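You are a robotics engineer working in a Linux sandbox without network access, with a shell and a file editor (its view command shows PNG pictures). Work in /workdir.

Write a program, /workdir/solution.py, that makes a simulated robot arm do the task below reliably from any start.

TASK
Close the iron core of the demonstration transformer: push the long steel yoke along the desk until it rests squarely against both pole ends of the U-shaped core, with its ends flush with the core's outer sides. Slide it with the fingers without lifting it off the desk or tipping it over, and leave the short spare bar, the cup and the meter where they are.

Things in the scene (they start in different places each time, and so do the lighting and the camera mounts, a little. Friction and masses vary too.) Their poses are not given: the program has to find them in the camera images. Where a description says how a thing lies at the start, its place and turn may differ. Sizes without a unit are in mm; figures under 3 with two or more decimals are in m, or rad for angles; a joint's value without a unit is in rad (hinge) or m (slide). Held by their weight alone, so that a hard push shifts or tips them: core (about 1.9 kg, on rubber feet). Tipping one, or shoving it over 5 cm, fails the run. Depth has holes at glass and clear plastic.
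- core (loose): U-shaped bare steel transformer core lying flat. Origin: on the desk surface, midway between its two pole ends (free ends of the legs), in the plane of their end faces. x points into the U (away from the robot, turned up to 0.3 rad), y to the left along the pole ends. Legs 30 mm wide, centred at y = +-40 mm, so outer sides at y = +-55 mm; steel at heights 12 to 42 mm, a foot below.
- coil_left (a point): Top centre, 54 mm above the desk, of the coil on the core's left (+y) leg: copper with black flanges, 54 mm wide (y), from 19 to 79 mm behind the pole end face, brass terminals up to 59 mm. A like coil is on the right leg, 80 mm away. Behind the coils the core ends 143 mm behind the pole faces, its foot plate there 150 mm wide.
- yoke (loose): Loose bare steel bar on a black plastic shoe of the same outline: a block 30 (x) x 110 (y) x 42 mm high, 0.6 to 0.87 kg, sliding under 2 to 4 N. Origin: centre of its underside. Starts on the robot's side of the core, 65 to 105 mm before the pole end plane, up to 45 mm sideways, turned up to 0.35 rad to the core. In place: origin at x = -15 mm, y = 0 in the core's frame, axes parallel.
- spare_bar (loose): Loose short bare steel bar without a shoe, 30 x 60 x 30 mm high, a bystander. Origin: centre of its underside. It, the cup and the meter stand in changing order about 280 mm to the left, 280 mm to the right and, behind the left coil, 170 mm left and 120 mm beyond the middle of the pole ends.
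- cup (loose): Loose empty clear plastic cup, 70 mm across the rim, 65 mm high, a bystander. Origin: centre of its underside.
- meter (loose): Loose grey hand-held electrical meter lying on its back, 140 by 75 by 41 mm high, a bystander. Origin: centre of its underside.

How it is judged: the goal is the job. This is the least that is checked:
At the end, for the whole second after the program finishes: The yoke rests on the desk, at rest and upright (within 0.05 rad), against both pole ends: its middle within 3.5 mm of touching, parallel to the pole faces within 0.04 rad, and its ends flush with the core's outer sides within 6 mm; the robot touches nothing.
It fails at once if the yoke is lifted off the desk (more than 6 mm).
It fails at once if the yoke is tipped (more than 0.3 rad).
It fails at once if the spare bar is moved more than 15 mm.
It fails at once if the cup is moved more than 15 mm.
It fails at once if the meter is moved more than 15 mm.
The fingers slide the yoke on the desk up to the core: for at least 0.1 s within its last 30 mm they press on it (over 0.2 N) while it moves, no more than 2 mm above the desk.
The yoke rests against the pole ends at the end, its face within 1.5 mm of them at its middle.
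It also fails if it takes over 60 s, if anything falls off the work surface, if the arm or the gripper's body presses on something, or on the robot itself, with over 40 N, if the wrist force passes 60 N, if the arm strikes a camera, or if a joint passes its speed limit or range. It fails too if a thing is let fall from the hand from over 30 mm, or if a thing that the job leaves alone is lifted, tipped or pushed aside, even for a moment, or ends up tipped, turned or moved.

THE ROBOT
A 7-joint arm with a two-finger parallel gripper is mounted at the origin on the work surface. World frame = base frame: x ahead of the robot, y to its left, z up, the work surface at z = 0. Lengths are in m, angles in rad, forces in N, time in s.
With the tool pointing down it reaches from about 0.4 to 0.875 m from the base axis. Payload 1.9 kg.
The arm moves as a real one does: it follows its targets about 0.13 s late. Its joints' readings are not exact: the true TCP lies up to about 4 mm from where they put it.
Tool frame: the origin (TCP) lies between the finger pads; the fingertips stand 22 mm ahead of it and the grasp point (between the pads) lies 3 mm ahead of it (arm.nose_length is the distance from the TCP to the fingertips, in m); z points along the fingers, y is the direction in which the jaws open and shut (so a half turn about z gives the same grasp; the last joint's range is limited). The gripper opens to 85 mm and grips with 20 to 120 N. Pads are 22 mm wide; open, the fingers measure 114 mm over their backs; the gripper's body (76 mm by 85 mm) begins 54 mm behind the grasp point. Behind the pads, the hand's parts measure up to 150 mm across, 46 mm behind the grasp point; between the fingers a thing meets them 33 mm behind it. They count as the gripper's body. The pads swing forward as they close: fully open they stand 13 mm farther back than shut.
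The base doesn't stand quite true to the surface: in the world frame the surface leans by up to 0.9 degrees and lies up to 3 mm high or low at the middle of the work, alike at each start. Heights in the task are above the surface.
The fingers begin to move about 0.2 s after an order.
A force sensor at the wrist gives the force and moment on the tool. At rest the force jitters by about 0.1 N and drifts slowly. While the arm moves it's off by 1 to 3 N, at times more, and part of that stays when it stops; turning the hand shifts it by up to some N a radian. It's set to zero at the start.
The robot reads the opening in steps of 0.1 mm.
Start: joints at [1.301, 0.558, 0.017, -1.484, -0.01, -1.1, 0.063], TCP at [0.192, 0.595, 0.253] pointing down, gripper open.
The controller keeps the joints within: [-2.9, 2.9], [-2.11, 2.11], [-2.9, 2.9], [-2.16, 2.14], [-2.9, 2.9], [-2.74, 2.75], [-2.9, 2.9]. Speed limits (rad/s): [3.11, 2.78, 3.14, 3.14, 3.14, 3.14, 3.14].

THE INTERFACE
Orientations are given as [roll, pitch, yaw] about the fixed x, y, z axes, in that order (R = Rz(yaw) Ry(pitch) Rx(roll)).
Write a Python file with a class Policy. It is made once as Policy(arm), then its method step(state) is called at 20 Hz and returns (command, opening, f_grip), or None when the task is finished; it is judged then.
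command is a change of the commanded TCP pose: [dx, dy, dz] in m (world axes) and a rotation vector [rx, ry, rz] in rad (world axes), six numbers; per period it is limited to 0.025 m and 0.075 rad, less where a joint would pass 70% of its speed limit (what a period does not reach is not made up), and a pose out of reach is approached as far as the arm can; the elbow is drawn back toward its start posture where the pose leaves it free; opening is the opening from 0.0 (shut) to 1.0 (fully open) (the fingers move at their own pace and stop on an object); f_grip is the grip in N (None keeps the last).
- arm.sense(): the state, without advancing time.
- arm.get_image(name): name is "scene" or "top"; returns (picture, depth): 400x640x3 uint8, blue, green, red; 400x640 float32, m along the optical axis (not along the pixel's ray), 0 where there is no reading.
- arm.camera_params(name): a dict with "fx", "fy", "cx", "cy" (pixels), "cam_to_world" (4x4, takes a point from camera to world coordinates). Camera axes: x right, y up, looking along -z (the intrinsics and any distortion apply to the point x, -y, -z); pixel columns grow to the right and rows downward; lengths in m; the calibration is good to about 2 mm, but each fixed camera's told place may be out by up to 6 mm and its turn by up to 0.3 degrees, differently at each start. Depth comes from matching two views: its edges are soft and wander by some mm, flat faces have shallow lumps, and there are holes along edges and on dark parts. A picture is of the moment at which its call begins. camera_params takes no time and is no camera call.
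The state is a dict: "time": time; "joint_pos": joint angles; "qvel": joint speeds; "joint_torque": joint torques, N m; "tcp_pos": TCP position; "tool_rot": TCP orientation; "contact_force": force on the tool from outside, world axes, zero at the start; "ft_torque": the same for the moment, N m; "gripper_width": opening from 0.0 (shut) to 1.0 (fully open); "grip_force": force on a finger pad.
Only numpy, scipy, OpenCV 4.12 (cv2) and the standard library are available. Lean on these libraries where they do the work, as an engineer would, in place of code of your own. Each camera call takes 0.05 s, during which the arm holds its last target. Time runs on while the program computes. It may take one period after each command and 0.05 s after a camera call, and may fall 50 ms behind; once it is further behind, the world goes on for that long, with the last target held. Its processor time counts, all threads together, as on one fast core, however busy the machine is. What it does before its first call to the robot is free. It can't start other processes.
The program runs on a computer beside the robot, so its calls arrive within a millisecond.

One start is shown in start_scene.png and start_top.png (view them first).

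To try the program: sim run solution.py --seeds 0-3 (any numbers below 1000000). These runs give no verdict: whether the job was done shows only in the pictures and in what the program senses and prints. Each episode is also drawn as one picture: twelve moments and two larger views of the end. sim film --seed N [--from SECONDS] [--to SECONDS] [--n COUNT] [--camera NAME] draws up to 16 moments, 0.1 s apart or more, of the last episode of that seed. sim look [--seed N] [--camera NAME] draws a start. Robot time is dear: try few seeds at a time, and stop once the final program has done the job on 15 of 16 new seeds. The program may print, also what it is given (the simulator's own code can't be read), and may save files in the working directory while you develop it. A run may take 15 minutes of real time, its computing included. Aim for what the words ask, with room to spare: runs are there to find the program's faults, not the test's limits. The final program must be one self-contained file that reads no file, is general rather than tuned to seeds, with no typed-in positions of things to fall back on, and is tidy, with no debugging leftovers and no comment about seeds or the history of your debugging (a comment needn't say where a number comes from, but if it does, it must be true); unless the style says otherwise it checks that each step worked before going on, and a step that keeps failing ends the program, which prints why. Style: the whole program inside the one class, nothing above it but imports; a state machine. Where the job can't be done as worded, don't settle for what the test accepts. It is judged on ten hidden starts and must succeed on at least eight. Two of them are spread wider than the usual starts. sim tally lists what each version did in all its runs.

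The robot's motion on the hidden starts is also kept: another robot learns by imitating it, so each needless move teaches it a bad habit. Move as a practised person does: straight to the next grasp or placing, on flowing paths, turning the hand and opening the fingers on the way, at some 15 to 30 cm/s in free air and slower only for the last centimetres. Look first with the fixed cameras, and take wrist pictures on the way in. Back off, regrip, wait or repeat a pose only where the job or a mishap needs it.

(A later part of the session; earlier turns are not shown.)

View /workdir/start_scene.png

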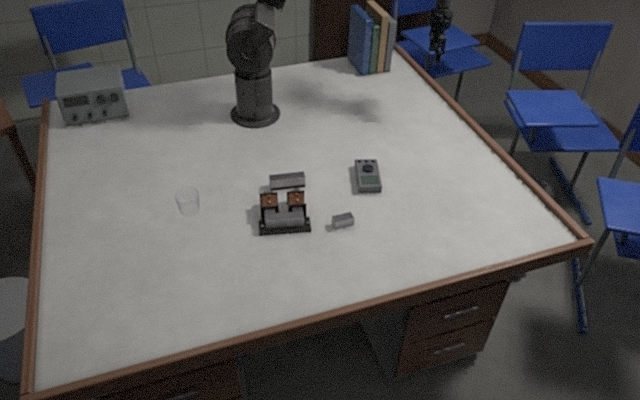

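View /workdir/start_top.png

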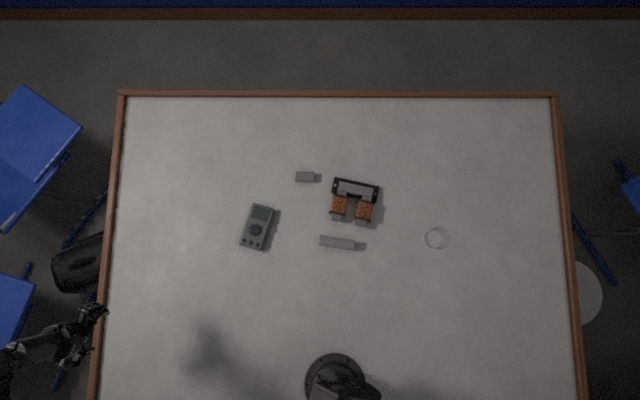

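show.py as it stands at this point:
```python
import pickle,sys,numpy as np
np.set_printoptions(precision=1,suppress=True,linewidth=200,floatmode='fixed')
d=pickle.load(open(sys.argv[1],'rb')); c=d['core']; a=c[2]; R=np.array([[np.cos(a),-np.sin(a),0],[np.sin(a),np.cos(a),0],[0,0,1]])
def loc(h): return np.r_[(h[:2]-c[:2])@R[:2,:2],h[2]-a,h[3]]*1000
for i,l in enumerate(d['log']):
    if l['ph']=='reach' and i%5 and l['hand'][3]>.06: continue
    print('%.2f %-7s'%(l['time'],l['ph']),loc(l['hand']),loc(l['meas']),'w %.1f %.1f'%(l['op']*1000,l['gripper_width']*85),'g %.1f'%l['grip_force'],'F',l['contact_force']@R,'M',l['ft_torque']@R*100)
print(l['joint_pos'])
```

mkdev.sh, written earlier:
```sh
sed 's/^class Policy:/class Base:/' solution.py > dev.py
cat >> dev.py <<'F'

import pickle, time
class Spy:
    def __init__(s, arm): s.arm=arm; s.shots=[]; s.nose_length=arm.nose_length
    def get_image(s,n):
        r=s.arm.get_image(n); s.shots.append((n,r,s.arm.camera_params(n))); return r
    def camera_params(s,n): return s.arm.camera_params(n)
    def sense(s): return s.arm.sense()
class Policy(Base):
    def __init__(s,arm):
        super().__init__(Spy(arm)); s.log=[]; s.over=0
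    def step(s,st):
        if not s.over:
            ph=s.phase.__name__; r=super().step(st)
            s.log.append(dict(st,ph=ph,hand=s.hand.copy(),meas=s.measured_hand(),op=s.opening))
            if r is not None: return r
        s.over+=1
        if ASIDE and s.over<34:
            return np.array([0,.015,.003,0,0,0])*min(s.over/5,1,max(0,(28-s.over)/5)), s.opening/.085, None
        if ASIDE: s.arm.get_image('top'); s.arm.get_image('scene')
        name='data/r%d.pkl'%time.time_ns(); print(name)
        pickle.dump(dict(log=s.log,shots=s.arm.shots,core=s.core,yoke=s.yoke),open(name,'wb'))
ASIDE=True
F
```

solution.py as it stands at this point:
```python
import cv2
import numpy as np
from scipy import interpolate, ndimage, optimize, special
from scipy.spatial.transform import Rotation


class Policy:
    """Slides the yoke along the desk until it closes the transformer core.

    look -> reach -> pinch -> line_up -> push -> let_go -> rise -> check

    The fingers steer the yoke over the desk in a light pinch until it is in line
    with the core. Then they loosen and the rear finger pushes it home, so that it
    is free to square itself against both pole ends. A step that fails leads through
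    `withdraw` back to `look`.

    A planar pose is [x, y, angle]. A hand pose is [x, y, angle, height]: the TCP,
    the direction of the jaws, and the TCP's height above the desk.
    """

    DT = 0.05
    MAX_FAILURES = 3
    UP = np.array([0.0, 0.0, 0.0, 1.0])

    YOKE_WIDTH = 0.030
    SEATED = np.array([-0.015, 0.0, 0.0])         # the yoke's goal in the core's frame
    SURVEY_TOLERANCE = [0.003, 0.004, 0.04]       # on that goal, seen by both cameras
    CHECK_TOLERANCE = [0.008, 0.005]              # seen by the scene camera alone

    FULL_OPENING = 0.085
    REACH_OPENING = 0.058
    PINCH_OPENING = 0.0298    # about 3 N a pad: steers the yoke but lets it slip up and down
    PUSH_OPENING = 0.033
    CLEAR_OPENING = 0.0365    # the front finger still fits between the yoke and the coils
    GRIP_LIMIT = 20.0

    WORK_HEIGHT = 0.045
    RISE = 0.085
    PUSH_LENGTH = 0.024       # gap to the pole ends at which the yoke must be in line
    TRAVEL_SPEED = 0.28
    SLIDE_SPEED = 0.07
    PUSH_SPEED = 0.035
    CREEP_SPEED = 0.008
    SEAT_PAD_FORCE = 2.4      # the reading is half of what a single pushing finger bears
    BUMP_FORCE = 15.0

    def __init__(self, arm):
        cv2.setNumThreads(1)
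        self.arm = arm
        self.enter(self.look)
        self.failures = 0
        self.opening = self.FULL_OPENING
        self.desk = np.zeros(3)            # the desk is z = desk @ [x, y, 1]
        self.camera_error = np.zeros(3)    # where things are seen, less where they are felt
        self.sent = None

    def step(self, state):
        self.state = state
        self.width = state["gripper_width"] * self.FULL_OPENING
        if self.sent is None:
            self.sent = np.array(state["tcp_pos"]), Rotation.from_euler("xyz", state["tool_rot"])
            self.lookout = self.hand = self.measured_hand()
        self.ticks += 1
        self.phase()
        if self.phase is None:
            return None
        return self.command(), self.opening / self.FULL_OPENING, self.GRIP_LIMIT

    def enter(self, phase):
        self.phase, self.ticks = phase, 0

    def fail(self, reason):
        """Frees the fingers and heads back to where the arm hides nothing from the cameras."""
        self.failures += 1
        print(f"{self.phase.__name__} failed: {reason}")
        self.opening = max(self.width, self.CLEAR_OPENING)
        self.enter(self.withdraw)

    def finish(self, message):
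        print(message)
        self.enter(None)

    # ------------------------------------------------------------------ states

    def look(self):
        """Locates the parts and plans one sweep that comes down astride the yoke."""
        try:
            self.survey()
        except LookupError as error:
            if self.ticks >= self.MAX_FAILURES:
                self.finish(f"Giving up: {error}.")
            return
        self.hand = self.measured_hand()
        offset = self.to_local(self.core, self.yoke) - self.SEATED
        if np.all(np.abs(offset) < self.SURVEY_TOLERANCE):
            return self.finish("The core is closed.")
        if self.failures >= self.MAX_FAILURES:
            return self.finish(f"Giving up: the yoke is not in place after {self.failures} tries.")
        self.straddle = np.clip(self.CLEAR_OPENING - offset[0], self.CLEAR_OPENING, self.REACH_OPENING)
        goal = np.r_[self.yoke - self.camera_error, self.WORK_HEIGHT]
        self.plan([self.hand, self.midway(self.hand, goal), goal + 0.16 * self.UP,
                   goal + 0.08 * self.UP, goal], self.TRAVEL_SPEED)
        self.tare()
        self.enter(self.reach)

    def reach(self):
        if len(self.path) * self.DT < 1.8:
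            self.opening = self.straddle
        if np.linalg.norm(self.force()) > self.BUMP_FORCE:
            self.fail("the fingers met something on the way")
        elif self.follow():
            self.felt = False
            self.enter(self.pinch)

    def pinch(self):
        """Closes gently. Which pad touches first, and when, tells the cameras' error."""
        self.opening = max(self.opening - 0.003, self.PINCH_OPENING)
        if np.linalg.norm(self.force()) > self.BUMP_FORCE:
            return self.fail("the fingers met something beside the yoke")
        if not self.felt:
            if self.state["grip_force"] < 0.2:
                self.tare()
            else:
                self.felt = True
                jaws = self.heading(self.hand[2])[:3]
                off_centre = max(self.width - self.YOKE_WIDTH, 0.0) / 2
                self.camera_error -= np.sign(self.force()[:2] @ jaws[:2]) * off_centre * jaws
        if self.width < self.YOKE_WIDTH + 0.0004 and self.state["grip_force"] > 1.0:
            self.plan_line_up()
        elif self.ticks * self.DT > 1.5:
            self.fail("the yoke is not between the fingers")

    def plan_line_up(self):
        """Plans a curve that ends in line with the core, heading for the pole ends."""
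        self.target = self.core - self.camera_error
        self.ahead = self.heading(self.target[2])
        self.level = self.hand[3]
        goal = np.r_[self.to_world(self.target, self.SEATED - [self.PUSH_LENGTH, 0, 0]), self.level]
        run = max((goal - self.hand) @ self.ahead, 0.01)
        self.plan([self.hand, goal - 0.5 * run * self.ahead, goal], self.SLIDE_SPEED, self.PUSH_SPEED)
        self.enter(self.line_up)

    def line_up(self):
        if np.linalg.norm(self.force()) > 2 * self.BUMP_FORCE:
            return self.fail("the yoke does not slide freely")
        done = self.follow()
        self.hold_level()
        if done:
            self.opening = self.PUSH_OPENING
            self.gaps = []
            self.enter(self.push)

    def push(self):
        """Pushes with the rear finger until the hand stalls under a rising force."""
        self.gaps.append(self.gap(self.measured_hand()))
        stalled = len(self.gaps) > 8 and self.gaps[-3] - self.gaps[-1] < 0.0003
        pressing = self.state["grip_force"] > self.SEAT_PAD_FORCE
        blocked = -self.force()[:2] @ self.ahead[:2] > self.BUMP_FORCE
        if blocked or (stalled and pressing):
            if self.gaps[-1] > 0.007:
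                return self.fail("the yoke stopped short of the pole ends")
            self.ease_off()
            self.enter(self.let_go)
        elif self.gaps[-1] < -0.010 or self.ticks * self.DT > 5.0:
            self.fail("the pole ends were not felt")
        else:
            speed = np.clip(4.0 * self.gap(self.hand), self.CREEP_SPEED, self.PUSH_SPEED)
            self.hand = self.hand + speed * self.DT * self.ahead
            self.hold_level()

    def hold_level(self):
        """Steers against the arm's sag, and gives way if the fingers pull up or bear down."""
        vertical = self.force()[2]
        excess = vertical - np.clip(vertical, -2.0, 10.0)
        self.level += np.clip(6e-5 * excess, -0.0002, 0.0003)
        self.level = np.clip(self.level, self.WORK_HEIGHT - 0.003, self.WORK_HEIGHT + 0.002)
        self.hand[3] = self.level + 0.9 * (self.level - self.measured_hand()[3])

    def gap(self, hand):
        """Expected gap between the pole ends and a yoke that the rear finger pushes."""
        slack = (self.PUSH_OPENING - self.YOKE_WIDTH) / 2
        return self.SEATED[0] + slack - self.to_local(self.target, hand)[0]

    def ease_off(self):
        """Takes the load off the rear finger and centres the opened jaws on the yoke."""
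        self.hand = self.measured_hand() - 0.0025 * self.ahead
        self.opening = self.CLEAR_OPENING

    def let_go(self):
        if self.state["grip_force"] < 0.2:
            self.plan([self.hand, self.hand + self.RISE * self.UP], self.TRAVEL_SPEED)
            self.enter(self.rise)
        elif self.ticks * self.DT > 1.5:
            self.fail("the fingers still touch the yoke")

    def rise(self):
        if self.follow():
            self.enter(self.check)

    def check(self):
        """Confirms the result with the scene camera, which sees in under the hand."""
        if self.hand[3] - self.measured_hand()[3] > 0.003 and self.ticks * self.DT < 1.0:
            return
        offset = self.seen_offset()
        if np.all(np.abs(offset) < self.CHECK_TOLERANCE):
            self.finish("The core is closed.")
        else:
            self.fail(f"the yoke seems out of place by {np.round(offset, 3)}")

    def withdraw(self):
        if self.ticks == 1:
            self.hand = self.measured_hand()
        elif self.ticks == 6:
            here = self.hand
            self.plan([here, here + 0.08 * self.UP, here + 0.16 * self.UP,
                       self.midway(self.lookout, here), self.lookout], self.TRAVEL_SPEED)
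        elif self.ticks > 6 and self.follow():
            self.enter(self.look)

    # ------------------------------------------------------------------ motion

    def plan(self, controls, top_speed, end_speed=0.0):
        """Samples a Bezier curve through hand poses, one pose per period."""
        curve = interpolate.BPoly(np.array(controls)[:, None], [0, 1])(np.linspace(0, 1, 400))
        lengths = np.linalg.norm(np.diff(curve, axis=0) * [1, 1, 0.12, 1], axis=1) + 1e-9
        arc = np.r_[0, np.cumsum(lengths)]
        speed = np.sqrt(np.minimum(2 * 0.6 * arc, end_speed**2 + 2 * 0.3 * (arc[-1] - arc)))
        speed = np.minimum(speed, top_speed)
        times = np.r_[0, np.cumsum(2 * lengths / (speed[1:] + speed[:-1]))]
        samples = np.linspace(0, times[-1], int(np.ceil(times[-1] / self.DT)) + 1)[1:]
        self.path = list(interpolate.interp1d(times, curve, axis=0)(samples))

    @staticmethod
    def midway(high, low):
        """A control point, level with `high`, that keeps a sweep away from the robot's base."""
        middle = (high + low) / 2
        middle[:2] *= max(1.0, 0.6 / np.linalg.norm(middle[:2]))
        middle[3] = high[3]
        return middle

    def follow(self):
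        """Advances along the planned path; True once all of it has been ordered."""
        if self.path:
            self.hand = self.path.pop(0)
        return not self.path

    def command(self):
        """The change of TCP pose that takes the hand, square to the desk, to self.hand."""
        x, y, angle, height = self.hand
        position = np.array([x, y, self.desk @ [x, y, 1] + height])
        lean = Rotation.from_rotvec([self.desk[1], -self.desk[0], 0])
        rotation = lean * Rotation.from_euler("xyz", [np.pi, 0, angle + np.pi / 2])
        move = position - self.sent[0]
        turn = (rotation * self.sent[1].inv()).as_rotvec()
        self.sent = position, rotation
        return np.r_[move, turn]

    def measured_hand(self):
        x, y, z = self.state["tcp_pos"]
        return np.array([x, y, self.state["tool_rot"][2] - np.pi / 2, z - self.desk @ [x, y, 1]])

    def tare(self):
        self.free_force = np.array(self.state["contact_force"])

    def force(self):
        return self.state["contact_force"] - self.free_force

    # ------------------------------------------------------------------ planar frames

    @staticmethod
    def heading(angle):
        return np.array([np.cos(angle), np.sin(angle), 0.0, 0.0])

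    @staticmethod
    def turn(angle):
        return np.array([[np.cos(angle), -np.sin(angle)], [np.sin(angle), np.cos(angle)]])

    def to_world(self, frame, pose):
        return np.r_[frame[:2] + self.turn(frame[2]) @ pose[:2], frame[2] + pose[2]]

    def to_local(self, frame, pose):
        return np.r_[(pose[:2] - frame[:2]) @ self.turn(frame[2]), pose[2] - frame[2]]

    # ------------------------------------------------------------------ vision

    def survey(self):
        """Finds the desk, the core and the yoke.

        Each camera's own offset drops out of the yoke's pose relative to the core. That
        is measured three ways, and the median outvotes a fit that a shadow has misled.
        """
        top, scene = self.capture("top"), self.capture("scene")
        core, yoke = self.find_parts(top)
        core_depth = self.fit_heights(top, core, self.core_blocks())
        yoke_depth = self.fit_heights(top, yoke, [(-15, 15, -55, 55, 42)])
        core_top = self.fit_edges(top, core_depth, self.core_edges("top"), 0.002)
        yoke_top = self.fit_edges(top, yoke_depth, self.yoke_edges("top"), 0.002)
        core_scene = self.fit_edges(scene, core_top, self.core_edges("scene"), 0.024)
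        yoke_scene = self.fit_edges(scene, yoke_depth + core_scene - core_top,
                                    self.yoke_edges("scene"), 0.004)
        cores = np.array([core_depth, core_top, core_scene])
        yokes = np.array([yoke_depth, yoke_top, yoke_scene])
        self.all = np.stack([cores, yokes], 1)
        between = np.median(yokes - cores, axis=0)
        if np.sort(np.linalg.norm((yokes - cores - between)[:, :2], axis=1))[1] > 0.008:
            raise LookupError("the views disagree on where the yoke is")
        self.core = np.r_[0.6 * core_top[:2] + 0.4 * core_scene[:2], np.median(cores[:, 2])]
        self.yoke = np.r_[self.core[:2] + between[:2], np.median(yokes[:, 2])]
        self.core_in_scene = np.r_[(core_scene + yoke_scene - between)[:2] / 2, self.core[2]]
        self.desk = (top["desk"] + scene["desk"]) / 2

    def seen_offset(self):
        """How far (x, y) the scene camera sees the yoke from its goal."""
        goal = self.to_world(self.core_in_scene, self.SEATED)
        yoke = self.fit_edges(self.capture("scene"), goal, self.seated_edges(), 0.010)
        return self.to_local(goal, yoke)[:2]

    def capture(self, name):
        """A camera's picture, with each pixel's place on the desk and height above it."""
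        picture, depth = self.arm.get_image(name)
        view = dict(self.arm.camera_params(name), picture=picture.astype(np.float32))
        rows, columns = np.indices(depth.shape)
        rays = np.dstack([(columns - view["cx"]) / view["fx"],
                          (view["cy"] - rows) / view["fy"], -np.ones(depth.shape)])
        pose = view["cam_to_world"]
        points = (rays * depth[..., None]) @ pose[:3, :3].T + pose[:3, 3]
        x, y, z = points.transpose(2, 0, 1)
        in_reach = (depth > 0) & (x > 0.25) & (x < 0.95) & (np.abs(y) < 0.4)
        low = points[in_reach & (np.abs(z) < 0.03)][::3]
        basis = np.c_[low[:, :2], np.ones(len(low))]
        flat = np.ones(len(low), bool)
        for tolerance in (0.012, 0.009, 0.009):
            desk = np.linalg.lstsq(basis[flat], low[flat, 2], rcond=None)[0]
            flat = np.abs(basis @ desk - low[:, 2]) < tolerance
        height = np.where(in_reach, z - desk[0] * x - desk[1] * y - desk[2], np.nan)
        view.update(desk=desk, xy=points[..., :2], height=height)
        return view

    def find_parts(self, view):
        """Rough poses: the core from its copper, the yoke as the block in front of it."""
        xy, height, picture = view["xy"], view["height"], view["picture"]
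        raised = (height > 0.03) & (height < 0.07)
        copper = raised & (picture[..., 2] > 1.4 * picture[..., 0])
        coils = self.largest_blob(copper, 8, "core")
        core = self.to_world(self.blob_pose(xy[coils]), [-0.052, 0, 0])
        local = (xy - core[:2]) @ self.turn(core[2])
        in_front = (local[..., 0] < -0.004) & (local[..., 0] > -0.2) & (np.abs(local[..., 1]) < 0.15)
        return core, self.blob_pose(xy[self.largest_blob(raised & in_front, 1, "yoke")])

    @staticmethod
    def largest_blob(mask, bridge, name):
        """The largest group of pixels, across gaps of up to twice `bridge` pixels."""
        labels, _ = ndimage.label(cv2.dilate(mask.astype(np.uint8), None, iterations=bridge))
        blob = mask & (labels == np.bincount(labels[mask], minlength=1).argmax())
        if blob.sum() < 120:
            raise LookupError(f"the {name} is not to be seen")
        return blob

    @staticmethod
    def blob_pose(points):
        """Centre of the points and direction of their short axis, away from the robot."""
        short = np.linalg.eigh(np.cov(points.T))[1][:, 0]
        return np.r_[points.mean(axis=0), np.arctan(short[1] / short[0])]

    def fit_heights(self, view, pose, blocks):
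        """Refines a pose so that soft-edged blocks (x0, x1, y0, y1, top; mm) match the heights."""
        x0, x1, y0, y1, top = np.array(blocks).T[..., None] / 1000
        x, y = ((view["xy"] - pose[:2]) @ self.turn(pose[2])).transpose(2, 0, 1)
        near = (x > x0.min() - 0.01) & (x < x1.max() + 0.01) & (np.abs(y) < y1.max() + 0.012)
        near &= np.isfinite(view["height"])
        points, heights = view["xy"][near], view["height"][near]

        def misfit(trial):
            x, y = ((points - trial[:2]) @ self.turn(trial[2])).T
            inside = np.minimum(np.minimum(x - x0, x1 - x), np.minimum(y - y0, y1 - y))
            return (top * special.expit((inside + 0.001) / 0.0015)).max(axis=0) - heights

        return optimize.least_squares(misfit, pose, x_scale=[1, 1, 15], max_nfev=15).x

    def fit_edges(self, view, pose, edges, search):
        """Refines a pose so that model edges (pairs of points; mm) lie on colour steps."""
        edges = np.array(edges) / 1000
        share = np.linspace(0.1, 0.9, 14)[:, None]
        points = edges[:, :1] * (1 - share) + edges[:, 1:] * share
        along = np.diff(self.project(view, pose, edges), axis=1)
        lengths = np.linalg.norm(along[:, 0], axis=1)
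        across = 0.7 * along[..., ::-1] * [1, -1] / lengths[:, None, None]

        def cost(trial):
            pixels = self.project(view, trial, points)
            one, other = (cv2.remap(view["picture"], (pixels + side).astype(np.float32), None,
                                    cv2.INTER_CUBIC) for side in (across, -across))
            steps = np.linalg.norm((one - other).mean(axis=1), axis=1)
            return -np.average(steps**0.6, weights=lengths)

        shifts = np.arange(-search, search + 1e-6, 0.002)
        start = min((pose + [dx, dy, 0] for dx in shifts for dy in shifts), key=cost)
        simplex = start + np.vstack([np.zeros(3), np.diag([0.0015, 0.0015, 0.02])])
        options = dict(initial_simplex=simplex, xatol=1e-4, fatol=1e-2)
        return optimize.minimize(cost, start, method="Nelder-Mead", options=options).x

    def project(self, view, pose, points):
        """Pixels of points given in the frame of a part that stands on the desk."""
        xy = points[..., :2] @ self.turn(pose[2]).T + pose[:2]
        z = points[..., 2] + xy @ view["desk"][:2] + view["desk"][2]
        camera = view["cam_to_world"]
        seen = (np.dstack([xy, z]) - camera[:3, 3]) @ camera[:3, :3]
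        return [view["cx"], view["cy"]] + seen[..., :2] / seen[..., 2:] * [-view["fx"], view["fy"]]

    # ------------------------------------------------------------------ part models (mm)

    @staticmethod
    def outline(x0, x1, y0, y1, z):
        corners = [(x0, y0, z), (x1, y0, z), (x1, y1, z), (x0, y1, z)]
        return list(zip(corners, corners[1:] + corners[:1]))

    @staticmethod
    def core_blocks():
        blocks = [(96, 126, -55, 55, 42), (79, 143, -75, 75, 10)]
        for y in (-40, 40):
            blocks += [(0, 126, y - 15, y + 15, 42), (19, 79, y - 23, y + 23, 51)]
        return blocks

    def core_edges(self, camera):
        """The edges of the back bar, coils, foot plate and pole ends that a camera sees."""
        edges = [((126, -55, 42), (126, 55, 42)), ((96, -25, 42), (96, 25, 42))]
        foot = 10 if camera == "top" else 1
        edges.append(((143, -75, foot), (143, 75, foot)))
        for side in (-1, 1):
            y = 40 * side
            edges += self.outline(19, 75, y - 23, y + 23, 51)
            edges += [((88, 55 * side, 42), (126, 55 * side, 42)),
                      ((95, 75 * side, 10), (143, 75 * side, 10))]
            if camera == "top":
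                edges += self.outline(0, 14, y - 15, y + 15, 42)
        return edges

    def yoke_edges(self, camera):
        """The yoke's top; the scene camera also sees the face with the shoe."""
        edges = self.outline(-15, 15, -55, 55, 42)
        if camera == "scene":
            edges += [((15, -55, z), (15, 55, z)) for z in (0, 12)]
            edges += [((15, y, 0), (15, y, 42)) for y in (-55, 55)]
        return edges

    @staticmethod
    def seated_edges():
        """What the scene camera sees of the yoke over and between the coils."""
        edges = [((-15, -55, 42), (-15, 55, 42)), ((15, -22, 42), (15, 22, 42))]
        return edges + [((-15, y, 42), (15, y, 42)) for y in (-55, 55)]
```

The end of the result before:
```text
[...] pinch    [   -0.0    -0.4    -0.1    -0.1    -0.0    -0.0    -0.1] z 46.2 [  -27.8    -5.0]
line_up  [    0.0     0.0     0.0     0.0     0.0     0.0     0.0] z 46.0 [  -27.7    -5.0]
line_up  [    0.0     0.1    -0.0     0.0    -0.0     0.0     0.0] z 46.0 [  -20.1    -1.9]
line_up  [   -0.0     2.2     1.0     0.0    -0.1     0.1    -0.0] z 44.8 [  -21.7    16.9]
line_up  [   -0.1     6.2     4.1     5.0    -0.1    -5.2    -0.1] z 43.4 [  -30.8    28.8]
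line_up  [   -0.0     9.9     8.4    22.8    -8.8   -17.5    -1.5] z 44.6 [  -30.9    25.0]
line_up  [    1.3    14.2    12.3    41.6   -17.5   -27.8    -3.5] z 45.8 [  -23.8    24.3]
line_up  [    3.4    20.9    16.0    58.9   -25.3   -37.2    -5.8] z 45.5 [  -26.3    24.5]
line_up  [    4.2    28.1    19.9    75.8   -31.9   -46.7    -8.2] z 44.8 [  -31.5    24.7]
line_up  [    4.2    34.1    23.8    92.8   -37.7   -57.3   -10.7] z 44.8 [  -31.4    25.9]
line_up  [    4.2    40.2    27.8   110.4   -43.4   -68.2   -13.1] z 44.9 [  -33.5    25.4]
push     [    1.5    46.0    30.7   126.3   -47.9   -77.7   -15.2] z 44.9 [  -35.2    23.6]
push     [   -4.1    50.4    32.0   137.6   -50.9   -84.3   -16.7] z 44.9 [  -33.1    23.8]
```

```bash
cd /workdir; python3 - <<'E'
s=open('solution.py').read()
def rep(a,b):
    global s
    assert s.count(a)==1,a
    s=s.replace(a,b)
rep("REACH_OPENING = 0.058","REACH_OPENING = 0.068")
rep('''    TRAVEL_SPEED''' + ' = 0.28','''    SLIP_ALLOWANCE = 0.04     # share of a sideways slide that the light pinch loses
    TRAVEL_SPEED = 0.28''')
a=s.index("        self.straddle = np.clip"); b=s.index("    def line_up")
s=s[:a]+'''        self.straddle = np.clip(self.CLEAR_OPENING - offset[0],
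                                self.CLEAR_OPENING, self.REACH_OPENING)
        self.astride = np.r_[self.yoke - self.camera_error, self.WORK_HEIGHT]
        run_up = (self.straddle - self.CLEAR_OPENING) / 4
        goal = self.astride - run_up * self.heading(self.astride[2])
        self.plan([self.hand, self.midway(self.hand, goal), goal + 0.16 * self.UP,
                   goal + 0.08 * self.UP, goal], self.TRAVEL_SPEED)
        self.tare()
        self.enter(self.reach)

    def reach(self):
        if len(self.path) * self.DT < 1.8:
            self.opening = self.straddle
        if np.linalg.norm(self.force()) > self.BUMP_FORCE:
            self.fail("the fingers met something on the way")
        elif self.follow():
            self.plan([self.hand, self.astride], 0.02)
            self.tare()
            self.felt = False
            self.enter(self.pinch)

    def pinch(self):
        """Closes gently during a short run-up, which takes up the joints' friction.

        From a standstill that friction would make the hand sag with the yoke in it.
        """
        self.follow()
        stride = 0.005 if self.opening > 0.05 else 0.003
        self.opening = max(self.opening - stride, self.PINCH_OPENING)
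        if not self.felt and self.state["grip_force"] > 0.2:
            self.feel_camera_error()
        if np.linalg.norm(self.force()) > 2 * self.BUMP_FORCE:
            self.fail("the fingers met something beside the yoke")
        elif self.width < self.YOKE_WIDTH + 0.0004 and self.state["grip_force"] > 1.0:
            self.plan_line_up()
        elif self.ticks * self.DT > 1.5:
            self.fail("the yoke is not between the fingers")

    def feel_camera_error(self):
        """The pad that touches first tells where the yoke really is, along the jaws."""
        jaws = self.heading(self.astride[2])
        moment = self.state["ft_torque"] - self.free_moment
        side = np.sign(np.cross(moment, jaws[:3])[2])    # +1: the front pad
        felt = self.measured_hand() + side * (self.width - self.YOKE_WIDTH) / 2 * jaws
        self.camera_error += ((self.astride - felt) @ jaws) * jaws[:3]
        self.felt = True

    def plan_line_up(self):
        """Plans a curve that ends in line with the core, heading for the pole ends."""
        self.target = self.core - self.camera_error
        sideways = self.to_local(self.target, self.hand)[1]
        self.target = self.to_world(self.target, [0, -self.SLIP_ALLOWANCE * sideways, 0])
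        self.ahead = self.heading(self.target[2])
        self.level = self.WORK_HEIGHT
        in_line = self.to_world(self.target, self.SEATED - [self.PUSH_LENGTH, 0, 0])
        goal = np.r_[in_line, self.level]
        run = max((goal - self.hand) @ self.ahead, 0.01)
        self.plan([self.hand, goal - 0.5 * run * self.ahead, goal],
                  self.SLIDE_SPEED, self.PUSH_SPEED)
        self.enter(self.line_up)

'''+s[b:]
rep('''        self.free_force = np.array(self.state["contact_force"])
''','''        self.free_force = np.array(self.state["contact_force"])
        self.free_moment = np.array(self.state["ft_torque"])
''')
a=s.index("    def ease_off"); b=s.index("    def rise")
s=s[:a]+'''    def let_go(self):
        """Loosens further and eases back, so that neither finger brushes on the way up."""
        eased = (self.seat - self.measured_hand()) @ self.ahead
        free = self.state["grip_force"] < 0.2 and self.width > self.CLEAR_OPENING - 0.001
        if free and (eased > 0.0 or self.ticks * self.DT > 0.6):
            self.hand = self.seat - 0.002 * self.ahead
            self.plan([self.hand, self.hand + self.RISE * self.UP], self.TRAVEL_SPEED)
            self.enter(self.rise)
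        elif self.ticks * self.DT > 1.5:
            self.fail("the fingers still touch the yoke")
        elif self.ticks * self.DT > 0.15:
            self.hand = self.seat - 0.003 * self.ahead

'''+s[b:]
rep('''            self.ease_off()
''','''            self.seat = self.measured_hand()
            self.hand = self.seat - 0.005 * self.ahead
            self.opening = self.CLEAR_OPENING
''')
rep('''            self.hand = self.hand + speed * self.DT * self.ahead
''','''            ordered = self.to_local(self.target, self.hand)[0] + speed * self.DT
            astray = self.to_local(self.target, self.measured_hand())[1]
            trim = 0.8 * min(self.ticks / 10, 1.0) * astray
            self.hand[:3] = self.to_world(self.target, [ordered, -trim, 0])
''')
open('solution.py','w').write(s)
E
cat >> fin.py <<'E'
E
sh mkdev.sh; sim run dev.py --seeds 9-11,15 | grep -v -e drawn -e printed;  python3 fin.py 4; for f in $(ls data/r*|tail -4); do python3 show.py $f > /tmp/o; grep -e let_go -e rise /tmp/o| head -18 | cut -c1-120;echo; done; grep -e pinch -e line_up /tmp/o | cut -c1-140
```

```text
seed 9: ran (11.42 s, 0.12 s of it while the program computed)
  peaks (forces smoothed over 0.04 s; joint_speed as a share of its limit): {'wrist_N': 15.19, 'joint_speed': 0.28}
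    The core is closed.
    data/r1799219151333543681.pkl
seed 10: ran (11.52 s, 0.12 s of it while the program computed)
  peaks (forces smoothed over 0.04 s; joint_speed as a share of its limit): {'wrist_N': 10.96, 'joint_speed': 0.22}
    The core is closed.
    data/r1799219151051321119.pkl
seed 11: ran (11.92 s, 0.12 s of it while the program computed)
  peaks (forces smoothed over 0.04 s; joint_speed as a share of its limit): {'wrist_N': 10.05, 'joint_speed': 0.17}
    The core is closed.
    data/r1799219151847782538.pkl
seed 15: ran (10.96 s, 0.11 s of it while the program computed)
  peaks (forces smoothed over 0.04 s; joint_speed as a share of its limit): {'wrist_N': 7.63, 'joint_speed': 0.19}
    The core is closed.
    data/r1799219151849916880.pkl
4 run
321119.pkl start [-83.4 -33.2 242.9] ys [-33.1 -32.9 -39.0] err [4.2 0.1] T 8.4
    line_up Fz -6.0..10.5 Fxy 4.6 g 5.7 z 44.8..45.7    push Fz -1.5..4.6 Fxy 7.2 g 4.1 z 44.7..45.4    rise Fz -0.4..1.1 Fxy 1.3 g 0.0 z 44.6..125.9
    stop [-12.6   1.3  -0.2] check [ 2.0 -1.5] top [-0.2  1.3  9.6] coremoved [-0.4 -0.6  3.1]
543681.pkl start [-74.9  36.1 295.6] ys [36.1 39.0 34.1] err [4.8 2.4] T 8.3
    line_up Fz -4.2..9.3 Fxy 4.2 g 4.4 z 45.3..45.6    push Fz -1.7..8.2 Fxy 10.5 g 4.2 z 45.1..45.6    rise Fz -1.2..0.5 Fxy 1.5 g 0.0 z 45.5..126.2
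    stop [-13.6  -0.8   2.9] check [ 3.7 -2.6] top [ 0.6 -0.6  0.5] coremoved [ 0.1 -0.6  3.9]
782538.pkl start [ -99.4   36.7 -249.4] ys [36.7 38.3 36.0] err [-1.7  1.0] T 8.8
    line_up Fz -4.1..6.4 Fxy 3.8 g 3.6 z 45.1..45.9    push Fz -1.7..6.9 Fxy 7.2 g 3.5 z 45.0..45.2    rise Fz -0.8..0.5 Fxy 0.7 g 0.0 z 44.8..125.9
    stop [-10.2  -0.7   4.2] check [1.2 1.0] top [ -0.3   2.2 -12.7] coremoved [ 0.1  0.4 -2.3]
916880.pkl start [-81.8 -32.8 -82.5] ys [-33.5 -32.9 -32.2] err [ 1.3 -0.5] T 7.9
    line_up Fz -4.6..5.5 Fxy 3.6 g 3.3 z 45.3..45.6    push Fz -1.9..6.5 Fxy 6.3 g 3.4 z 45.0..45.4    rise Fz -1.0..0.6 Fxy 1.2 g 0.0 z 44.9..126.3
    stop [-13.8   1.3   0.1] check [ 3.5 -1.4] top [ 0.3  0.5 14.7] coremoved [-0.3  0.4 -1.6]
7.12 let_go  [-21.8   0.3  -0.2  44.8] [-16.7   0.3  -0.2  44.8] w 36.5 33.1 g 3.8 F [-7.7 -1.0  6.1] M [ -6.1 149.4   8
7.17 let_go  [-21.8   0.3  -0.2  44.8] [-16.7   0.3  -0.1  44.8] w 36.5 33.1 g 4.2 F [-8.4 -2.6  7.0] M [-33.6 164.3  13
7.22 let_go  [-19.8   0.3  -0.2  44.8] [-16.8   0.3  -0.7  44.8] w 36.5 33.1 g 3.9 F [-7.3 -2.2  7.2] M [-28.8 152.6  11
7.27 let_go  [-19.8   0.3  -0.2  44.8] [-16.8   0.3  -1.7  44.6] w 36.5 33.1 g 2.0 F [-4.0 -0.2  3.6] M [12.1 78.1  3.2]
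7.32 let_go  [-19.8   0.3  -0.2  44.8] [-16.3   0.7  -2.1  44.5] w 36.5 36.3 g 0.0 F [0.4 0.1 0.2] M [ 2.5 -3.4 -0.9]
7.37 let_go  [-19.8   0.3  -0.2  44.8] [-16.3   1.0  -0.3  44.5] w 36.5 36.4 g 0.0 F [ 0.1 -0.3  0.0] M [-0.4 -1.8 -0.7]
7.42 let_go  [-18.8   0.3  -0.2  44.8] [-16.9   1.4   0.4  44.5] w 36.5 36.6 g 0.0 F [-0.0 -0.1  0.0] M [-1.5 -1.3 -1.2]
7.47 rise    [-18.8   0.3  -0.2  45.5] [-17.6   1.5   0.8  44.6] w 36.5 36.6 g 0.0 F [-0.3  0.1 -0.1] M [0.5 0.7 0.1]
7.52 rise    [-18.8   0.3  -0.2  47.7] [-17.9   1.5   0.9  44.9] w 36.5 36.6 g 0.0 F [-0.3 -0.3  0.3] M [-0.5 -0.3  0.0]
7.57 rise    [-18.8   0.3  -0.2  51.2] [-17.8   1.3   0.7  45.4] w 36.5 36.6 g 0.0 F [-0.4 -0.3 -0.1] M [ 0.0 -0.8 -0.5]
7.62 rise    [-18.8   0.3  -0.2  56.1] [-17.4   1.1   0.3  46.2] w 36.5 36.6 g 0.0 F [-0.3 -0.3 -0.2] M [-0.7  0.3 -1.6]
7.67 rise    [-18.8   0.3  -0.2  62.5] [-16.8   1.0   0.1  47.7] w 36.5 36.6 g 0.0 F [ 0.7 -0.2 -0.6] M [ 0.6 -2.3  0.4]
7.72 rise    [-18.8   0.3  -0.2  70.3] [-17.3   0.8  -0.2  50.5] w 36.5 36.6 g 0.0 F [ 0.2 -0.6 -0.4] M [-0.4 -0.5 -0.6]
7.77 rise    [-18.8   0.3  -0.2  79.0] [-18.3   0.7  -0.2  54.7] w 36.5 36.6 g 0.0 F [ 0.1 -0.4 -0.6] M [ 0.2  1.5 -0.0]
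7.82 rise    [-18.8   0.3  -0.2  87.1] [-19.3   0.6  -0.3  60.2] w 36.5 36.6 g 0.0 F [ 0.2 -0.1 -0.5] M [ 0.7 -0.1 -1.3]
7.87 rise    [-18.8   0.3  -0.2  94.5] [-20.5   0.4  -0.4  67.0] w 36.5 36.6 g 0.0 F [ 0.1 -0.5 -0.3] M [-0.0  0.2 -1.5]
7.92 rise    [-18.8   0.3  -0.2 101.2] [-21.8   0.3  -0.5  74.6] w 36.5 36.6 g 0.0 F [ 0.1 -1.2  0.2] M [ 0.2 -1.2 -0.1]
7.97 rise    [-18.8   0.3  -0.2 107.2] [-23.0   0.1  -0.5  82.5] w 36.5 36.6 g 0.0 F [-0.8 -1.3  0.0] M [-1.0  3.2  0.6]

6.92 let_go  [-23.7  -2.3   2.9  45.3] [-18.7  -2.3   3.2  45.3] w 36.5 33.1 g 4.2 F [-8.4 -3.5  6.1] M [-70.0 165.2  14
6.97 let_go  [-23.7  -2.3   2.9  45.3] [-18.7  -2.3   3.4  45.2] w 36.5 33.1 g 5.0 F [-10.0  -3.0  10.0] M [-58.6 202.1 
7.02 let_go  [-21.7  -2.3   2.9  45.3] [-18.7  -2.3   3.5  45.2] w 36.5 33.1 g 5.4 F [-10.5  -2.3  11.9] M [-44.7 217.4 
7.07 let_go  [-21.7  -2.3   2.9  45.3] [-18.8  -2.1   3.7  45.1] w 36.5 33.1 g 2.9 F [-5.5 -3.3  4.5] M [-71.6 112.1  11
7.12 let_go  [-21.7  -2.3   2.9  45.3] [-17.8  -1.6   4.6  44.9] w 36.5 36.3 g 0.0 F [ 0.6  0.2 -0.3] M [-2.4 -3.7 -0.2]
7.17 let_go  [-21.7  -2.3   2.9  45.3] [-17.2  -0.9   5.7  44.8] w 36.5 36.4 g 0.0 F [ 0.1  0.7 -0.4] M [ 1.6 -0.6 -0.5]
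7.22 let_go  [-21.7  -2.3   2.9  45.3] [-17.6  -0.6   7.3  44.8] w 36.5 36.6 g 0.0 F [ 0.3  0.6 -0.5] M [ 0.7 -1.3 -1.7]
7.27 let_go  [-21.7  -2.3   2.9  45.3] [-18.6  -0.7   6.6  44.9] w 36.5 36.6 g 0.0 F [ 0.1  0.8 -0.7] M [-1.0 -0.4 -1.3]
7.32 let_go  [-20.7  -2.3   2.9  45.3] [-19.4  -1.0   5.7  45.1] w 36.5 36.6 g 0.0 F [-0.1  0.7 -0.5] M [-0.1  0.8 -1.0]
7.37 rise    [-20.7  -2.3   2.9  46.0] [-19.9  -1.4   4.8  45.5] w 36.5 36.6 g 0.0 F [-0.1  0.2 -0.4] M [-0.2  0.8 -1.1]
7.42 rise    [-20.7  -2.3   2.9  48.1] [-20.0  -1.7   4.1  45.9] w 36.5 36.6 g 0.0 F [-0.1  0.5 -0.2] M [-1.1 -0.1 -1.0]
7.47 rise    [-20.7  -2.3   2.9  51.7] [-19.9  -1.9   3.7  46.2] w 36.5 36.6 g 0.0 F [-0.0  0.7 -0.4] M [-0.9 -0.8  0.6]
7.52 rise    [-20.7  -2.3   2.9  56.6] [-19.6  -2.1   3.4  46.8] w 36.5 36.6 g 0.0 F [-0.2  0.5 -0.8] M [ 0.1  1.3 -0.6]
7.57 rise    [-20.7  -2.3   2.9  63.0] [-19.1  -2.4   3.2  48.3] w 36.5 36.6 g 0.0 F [ 0.6  0.6 -0.6] M [-3.6 -4.9 -0.5]
7.62 rise    [-20.7  -2.3   2.9  70.7] [-19.8  -2.1   3.1  50.9] w 36.5 36.6 g 0.0 F [-0.3  0.9 -0.7] M [-0.7 -0.5 -1.1]
7.67 rise    [-20.7  -2.3   2.9  79.4] [-20.8  -1.6   3.0  54.9] w 36.5 36.6 g 0.0 F [-0.2  0.6 -0.6] M [-1.4  0.1 -0.7]
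7.72 rise    [-20.7  -2.3   2.9  87.6] [-21.9  -1.1   2.9  60.2] w 36.5 36.6 g 0.0 F [ 0.3  0.8 -0.5] M [-1.4 -0.6 -0.8]
7.77 rise    [-20.7  -2.3   2.9  95.0] [-23.1  -0.5   2.8  66.9] w 36.5 36.6 g 0.0 F [ 0.2  1.1 -0.5] M [-1.0 -0.3 -1.3]

7.27 let_go  [-13.3  -1.2   4.2  45.0] [-8.3 -1.2  4.5 45.0] w 36.5 33.1 g 3.6 F [-7.0  0.9  7.3] M [ 19.7 142.2   7.3]
7.32 let_go  [-13.3  -1.2   4.2  45.0] [-8.3 -1.2  4.7 45.0] w 36.5 33.1 g 3.4 F [-6.9  0.7  6.2] M [ 17.5 134.3   5.5]
7.37 let_go  [-11.3  -1.2   4.2  45.0] [-8.3 -1.2  4.8 45.0] w 36.5 33.1 g 3.4 F [-6.8  0.9  6.1] M [ 19.4 133.3   5.0]
7.42 let_go  [-11.3  -1.2   4.2  45.0] [-8.3 -1.2  5.0 45.0] w 36.5 33.1 g 3.4 F [-6.8  0.8  6.1] M [ 20.6 132.8   3.7]
7.47 let_go  [-11.3  -1.2   4.2  45.0] [-7.6 -1.2  4.6 45.0] w 36.5 36.2 g 3.1 F [-7.1  1.7 -1.4] M [ 32.5 112.9   3.4]
7.52 let_go  [-11.3  -1.2   4.2  45.0] [-7.4 -1.5  4.9 45.0] w 36.5 36.4 g 1.8 F [-3.6  1.8 -2.2] M [38.8 67.3  5.5]
7.57 let_go  [-11.3  -1.2   4.2  45.0] [-7.4 -1.8  5.1 45.1] w 36.5 36.4 g 2.4 F [-4.9  3.6 -1.4] M [62.7 85.5  9.5]
7.62 let_go  [-11.3  -1.2   4.2  45.0] [-7.4 -1.8  5.4 45.1] w 36.5 36.4 g 2.2 F [-4.4  3.1 -2.1] M [56.4 78.9  8.1]
7.67 let_go  [-11.3  -1.2   4.2  45.0] [-7.5 -1.7  5.8 45.1] w 36.5 36.4 g 1.9 F [-4.0  2.5 -2.4] M [43.3 72.4  5.1]
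7.72 let_go  [-11.3  -1.2   4.2  45.0] [-7.5 -1.7  4.3 45.1] w 36.5 36.4 g 1.0 F [-2.2  1.0 -1.3] M [15.1 39.5  3.1]
7.77 let_go  [-11.3  -1.2   4.2  45.0] [-7.7 -1.8  3.5 45.0] w 36.5 36.4 g 0.2 F [-0.1  0.0  0.3] M [4.3 4.2 0.5]
7.82 let_go  [-10.3  -1.2   4.2  45.0] [-8.2 -2.2  3.2 44.8] w 36.5 36.6 g 0.0 F [ 0.3 -0.3  0.1] M [-1.1 -1.4 -0.2]
7.87 rise    [-10.3  -1.2   4.2  45.7] [-9.0 -2.3  2.9 44.8] w 36.5 36.6 g 0.0 F [-0.0 -0.4 -0.2] M [-1.5  1.0  0.4]
7.92 rise    [-10.3  -1.2   4.2  47.8] [-9.2 -2.1  3.1 45.0] w 36.5 36.6 g 0.0 F [-0.2 -0.2 -0.3] M [-1.4  0.9 -0.1]
7.97 rise    [-10.3  -1.2   4.2  51.4] [-9.2 -1.7  3.5 45.4] w 36.5 36.6 g 0.0 F [-0.0  0.1 -0.1] M [0.2 0.0 1.2]
8.02 rise    [-10.3  -1.2   4.2  56.3] [-9.0 -1.4  3.8 46.1] w 36.5 36.6 g 0.0 F [-0.3 -0.2 -0.4] M [-0.5  0.2 -0.7]
8.07 rise    [-10.3  -1.2   4.2  62.7] [-8.9 -1.1  4.0 47.7] w 36.5 36.6 g 0.0 F [ 0.3 -0.3 -0.3] M [ 0.8 -3.1  0.9]
8.12 rise    [-10.3  -1.2   4.2  70.4] [-9.9 -1.2  4.3 50.4] w 36.5 36.6 g 0.0 F [ 0.3 -0.2 -0.2] M [ 0.0 -1.6 -0.0]

6.51 let_go  [-20.2   1.5   0.1  45.2] [-15.2   1.5  -0.0  45.1] w 36.5 33.1 g 3.5 F [-7.0 -0.7  4.6] M [ -9.0 134.8  10
6.56 let_go  [-20.2   1.5   0.1  45.2] [-15.2   1.5  -0.0  45.1] w 36.5 33.1 g 3.4 F [-6.9 -1.0  4.1] M [-17.5 128.9   9
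6.61 let_go  [-18.2   1.5   0.1  45.2] [-15.2   1.5  -0.0  45.1] w 36.5 33.1 g 3.3 F [-6.8 -1.2  3.9] M [-21.1 128.3  10
6.66 let_go  [-18.2   1.5   0.1  45.2] [-15.2   1.5   0.0  45.2] w 36.5 33.1 g 3.3 F [-6.7 -1.3  3.9] M [-21.4 125.7  10
6.71 let_go  [-18.2   1.5   0.1  45.2] [-14.2   1.9  -0.1  45.2] w 36.5 36.3 g 0.0 F [0.8 0.4 0.6] M [ 4.2 -5.8 -0.6]
6.76 let_go  [-18.2   1.5   0.1  45.2] [-13.9   2.0  -0.1  45.2] w 36.5 36.4 g 0.0 F [-0.2 -0.1  0.2] M [-2.3  0.1  0.9]
6.81 let_go  [-18.2   1.5   0.1  45.2] [-14.3   1.8  -0.8  45.0] w 36.5 36.6 g 0.0 F [0.1 0.3 0.1] M [ 1.1 -2.0  0.1]
6.86 let_go  [-17.2   1.5   0.1  45.2] [-15.2   1.3  -1.3  44.8] w 36.5 36.6 g 0.0 F [-0.4  0.2  0.1] M [ 0.8  1.8 -0.9]
6.91 rise    [-17.2   1.5   0.1  45.9] [-15.9   0.9  -1.7  44.9] w 36.5 36.6 g 0.0 F [-0.2  0.2  0.5] M [-0.4  0.6  0.0]
6.96 rise    [-17.2   1.5   0.1  48.0] [-16.1   0.8  -2.0  45.2] w 36.5 36.6 g 0.0 F [-0.4  0.2  0.3] M [-1.1  1.5 -1.3]
7.01 rise    [-17.2   1.5   0.1  51.5] [-15.9   0.9  -2.2  45.7] w 36.5 36.6 g 0.0 F [-0.2 -0.0  0.4] M [-1.2  1.2 -0.2]
7.06 rise    [-17.2   1.5   0.1  56.5] [-15.6   1.1  -2.5  46.5] w 36.5 36.6 g 0.0 F [-0.4  0.0  0.2] M [-0.5  1.9 -0.9]
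7.11 rise    [-17.2   1.5   0.1  62.8] [-15.2   1.4  -2.9  48.0] w 36.5 36.6 g 0.0 F [ 0.8  0.4 -0.0] M [ 2.6 -5.1 -0.6]
7.16 rise    [-17.2   1.5   0.1  70.6] [-15.6   0.9  -1.9  50.8] w 36.5 36.6 g 0.0 F [ 0.4 -0.5 -0.7] M [-2.2 -0.6  0.1]
7.21 rise    [-17.2   1.5   0.1  79.3] [-16.8   0.7  -1.4  54.8] w 36.5 36.6 g 0.0 F [ 0.2 -0.1 -0.4] M [-0.4 -0.2 -0.9]
7.26 rise    [-17.2   1.5   0.1  87.4] [-18.1   0.7  -0.7  60.3] w 36.5 36.6 g 0.0 F [ 0.2 -0.1 -0.5] M [-1.1 -1.1 -0.9]
7.31 rise    [-17.2   1.5   0.1  94.9] [-19.5   0.7   0.1  67.0] w 36.5 36.6 g 0.0 F [-0.2 -0.4 -0.2] M [-0.1 -2.3  1.4]
7.36 rise    [-17.2   1.5   0.1 101.6] [-21.1   0.6   1.0  74.6] w 36.5 36.6 g 0.0 F [ 0.4 -0.0  0.0] M [-0.9 -0.7  1.0]

3.46 pinch   [-89.0 -32.2 -82.5  45.0] [-89.2 -32.4 -83.3  49.5] w 63.0 68.0 g 0.0 F [-0.2  0.1  0.1] M [0.8 0.5 0.5]
3.51 pinch   [-88.0 -32.3 -82.5  45.0] [-89.4 -32.2 -83.0  47.8] w 58.0 68.0 g 0.0 F [ 0.0 -0.1 -0.1] M [1.2 0.9 0.2]
3.56 pinch   [-87.0 -32.4 -82.5  45.0] [-89.3 -32.2 -82.8  47.0] w 53.0 68.0 g 0.0 F [-0.3  0.1  0.2] M [0.2 0.6 1.8]
3.61 pinch   [-86.0 -32.4 -82.5  45.0] [-89.4 -32.3 -82.8  46.5] w 48.0 68.0 g 0.0 F [-0.5  0.1  0.4] M [ 2.1 -0.1  1.6]
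3.66 pinch   [-85.0 -32.5 -82.5  45.0] [-89.4 -32.6 -83.2  46.2] w 45.0 68.0 g 0.0 F [-0.4  0.1  0.3] M [ 0.9 -1.0  0.9]
3.71 pinch   [-84.1 -32.6 -82.5  45.0] [-89.3 -33.0 -83.7  45.8] w 42.0 63.4 g 0.0 F [-0.8 -0.0  0.4] M [-0.4 -0.1  0.8]
3.76 pinch   [-83.1 -32.7 -82.5  45.0] [-89.3 -33.6 -84.4  45.4] w 39.0 58.5 g 0.0 F [-0.5  0.1  0.2] M [-0.4 -0.2  1.5]
3.81 pinch   [-82.1 -32.8 -82.5  45.0] [-89.1 -34.1 -85.2  44.9] w 36.0 53.5 g 0.0 F [-1.3 -0.4 -0.2] M [-2.7  6.8 -0.1]
3.86 pinch   [-81.8 -32.8 -82.5  45.0] [-87.8 -33.9 -85.8  44.9] w 33.0 48.5 g 0.0 F [-0.4  0.0 -0.2] M [-1.0  0.8  2.5]
3.91 pinch   [-81.8 -32.8 -82.5  45.0] [-86.2 -33.5 -86.3  45.0] w 30.0 45.2 g 0.0 F [-0.1  0.2  0.1] M [-0.2 -1.0 -0.1]
3.96 pinch   [-81.8 -32.8 -82.5  45.0] [-84.7 -33.1 -86.7  45.2] w 29.8 42.2 g 0.0 F [-0.1 -0.0  0.4] M [-0.2 -2.5  1.2]
4.01 pinch   [-81.8 -32.8 -82.5  45.0] [-83.7 -32.8 -87.1  45.3] w 29.8 39.1 g 0.0 F [-0.1  0.1  0.3] M [-0.4 -1.7  1.5]
4.06 pinch   [-81.8 -32.8 -82.5  45.0] [-83.2 -32.6 -87.3  45.3] w 29.8 36.2 g 0.0 F [-0.2 -0.0  0.1] M [-0.7 -2.2  0.6]
4.11 pinch   [-81.8 -32.8 -82.5  45.0] [-82.9 -32.5 -87.3  45.4] w 29.8 33.2 g 0.0 F [-0.3 -0.0  0.1] M [-1.1 -0.4 -0.2]
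4.16 pinch   [-81.8 -32.8 -82.5  45.0] [-83.0 -32.4 -87.2  45.5] w 29.8 30.1 g 0.6 F [-0.6  0.0  1.3] M [-6.1 19.3  2.5]
4.21 pinch   [-81.8 -32.8 -82.5  45.0] [-83.1 -32.4 -87.2  45.5] w 29.8 29.9 g 3.5 F [-0.8 -0.1  2.3] M [-1.7 12.0 -3.7]
4.26 line_up [-81.4 -32.2 -81.2  44.6] [-83.0 -32.6 -85.8  45.5] w 29.8 29.9 g 3.2 F [-1.2  1.9  0.1] M [33.3 20.4 -1.4]
4.31 line_up [-80.4 -30.5 -77.1  44.5] [-82.9 -32.7 -84.9  45.5] w 29.8 29.9 g 3.2 F [-1.1  1.3 -2.0] M [24.5 15.5 -0.6]
4.36 line_up [-78.7 -27.9 -70.8  44.2] [-82.4 -32.6 -84.1  45.6] w 29.8 29.8 g 2.5 F [-1.4 -0.9 -4.3] M [-12.0  19.5  -0.0]
4.41 line_up [-76.9 -25.3 -64.4  44.0] [-81.5 -32.2 -82.5  45.6] w 29.8 29.8 g 2.5 F [-0.7 -1.7 -3.6] M [-22.9  13.2   0.8]
4.46 line_up [-75.1 -22.6 -58.0  44.0] [-80.5 -31.1 -79.6  45.6] w 29.8 29.8 g 2.9 F [-2.1 -2.3  2.1] M [-37.3  34.5   0.6]
4.51 line_up [-73.1 -20.0 -51.7  44.1] [-78.8 -29.7 -75.9  45.6] w 29.8 29.8 g 3.2 F [-2.5 -2.8  4.9] M [-43.5  45.6   0.2]
4.56 line_up [-71.1 -17.5 -45.6  44.1] [-76.7 -27.9 -71.2  45.5] w 29.8 29.8 g 3.1 F [-1.9 -2.6  4.7] M [-44.1  41.0   1.4]
4.61 line_up [-69.1 -15.0 -39.6  44.2] [-74.5 -25.9 -66.3  45.4] w 29.8 29.8 g 3.3 F [-2.2 -2.6  5.8] M [-42.8  42.5   0.7]
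4.66 line_up [-66.9 -12.6 -33.8  44.3] [-72.3 -23.8 -61.2  45.3] w 29.8 29.8 g 3.3 F [-1.5 -2.9  5.3] M [-51.1  35.8  -0.3]
4.71 line_up [-64.6 -10.3 -28.2  44.3] [-70.3 -21.5 -55.5  45.3] w 29.8 29.8 g 3.3 F [-1.5 -2.5  5.5] M [-49.2  35.7  -0.8]
4.76 line_up [-62.2  -8.1 -22.9  44.3] [-68.2 -19.1 -49.6  45.3] w 29.8 29.8 g 3.1 F [-1.0 -2.0  3.4] M [-41.0  31.5  -0.3]
4.81 line_up [-59.7  -6.0 -17.9  44.3] [-66.1 -16.5 -43.5  45.3] w 29.8 29.8 g 3.0 F [-1.1 -1.9  2.2] M [-38.5  27.0  -2.4]
4.86 line_up [-57.0  -4.1 -13.3  44.3] [-64.0 -13.8 -36.9  45.3] w 29.8 29.8 g 3.0 F [-0.7 -1.6  2.4] M [-38.8  27.6   0.4]
4.91 line_up [-54.2  -2.4  -9.2  44.3] [-61.9 -11.0 -30.4  45.3] w 29.8 29.8 g 3.0 F [-0.7 -2.1  2.9] M [-40.0  29.9  -0.9]
4.96 line_up [-51.2  -0.9  -5.7  44.3] [-59.7  -8.4 -24.2  45.3] w 29.8 29.8 g 3.0 F [-1.0 -2.3  3.5] M [-38.1  31.5   0.3]
5.01 line_up [-48.1   0.2  -2.9  44.3] [-57.3  -5.9 -18.4  45.3] w 29.8 29.8 g 3.0 F [-1.6 -1.8  4.1] M [-37.0  34.8   0.6]
5.06 line_up [-45.0   1.0  -1.0  44.3] [-54.8  -3.7 -13.2  45.3] w 29.8 29.8 g 3.0 F [-1.6 -2.3  4.2] M [-37.6  36.8   0.7]
5.11 line_up [-42.4   1.3  -0.2  44.3] [-52.3  -1.5  -8.1  45.3] w 29.8 29.8 g 3.1 F [-1.9 -2.6  4.6] M [-38.8  37.6   0.5]
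5.16 line_up [-40.4   1.4   0.0  44.3] [-49.7   0.7  -3.1  45.3] w 33.0 29.8 g 3.2 F [-1.9 -2.2  5.2] M [-40.0  41.5  -0.2]
```

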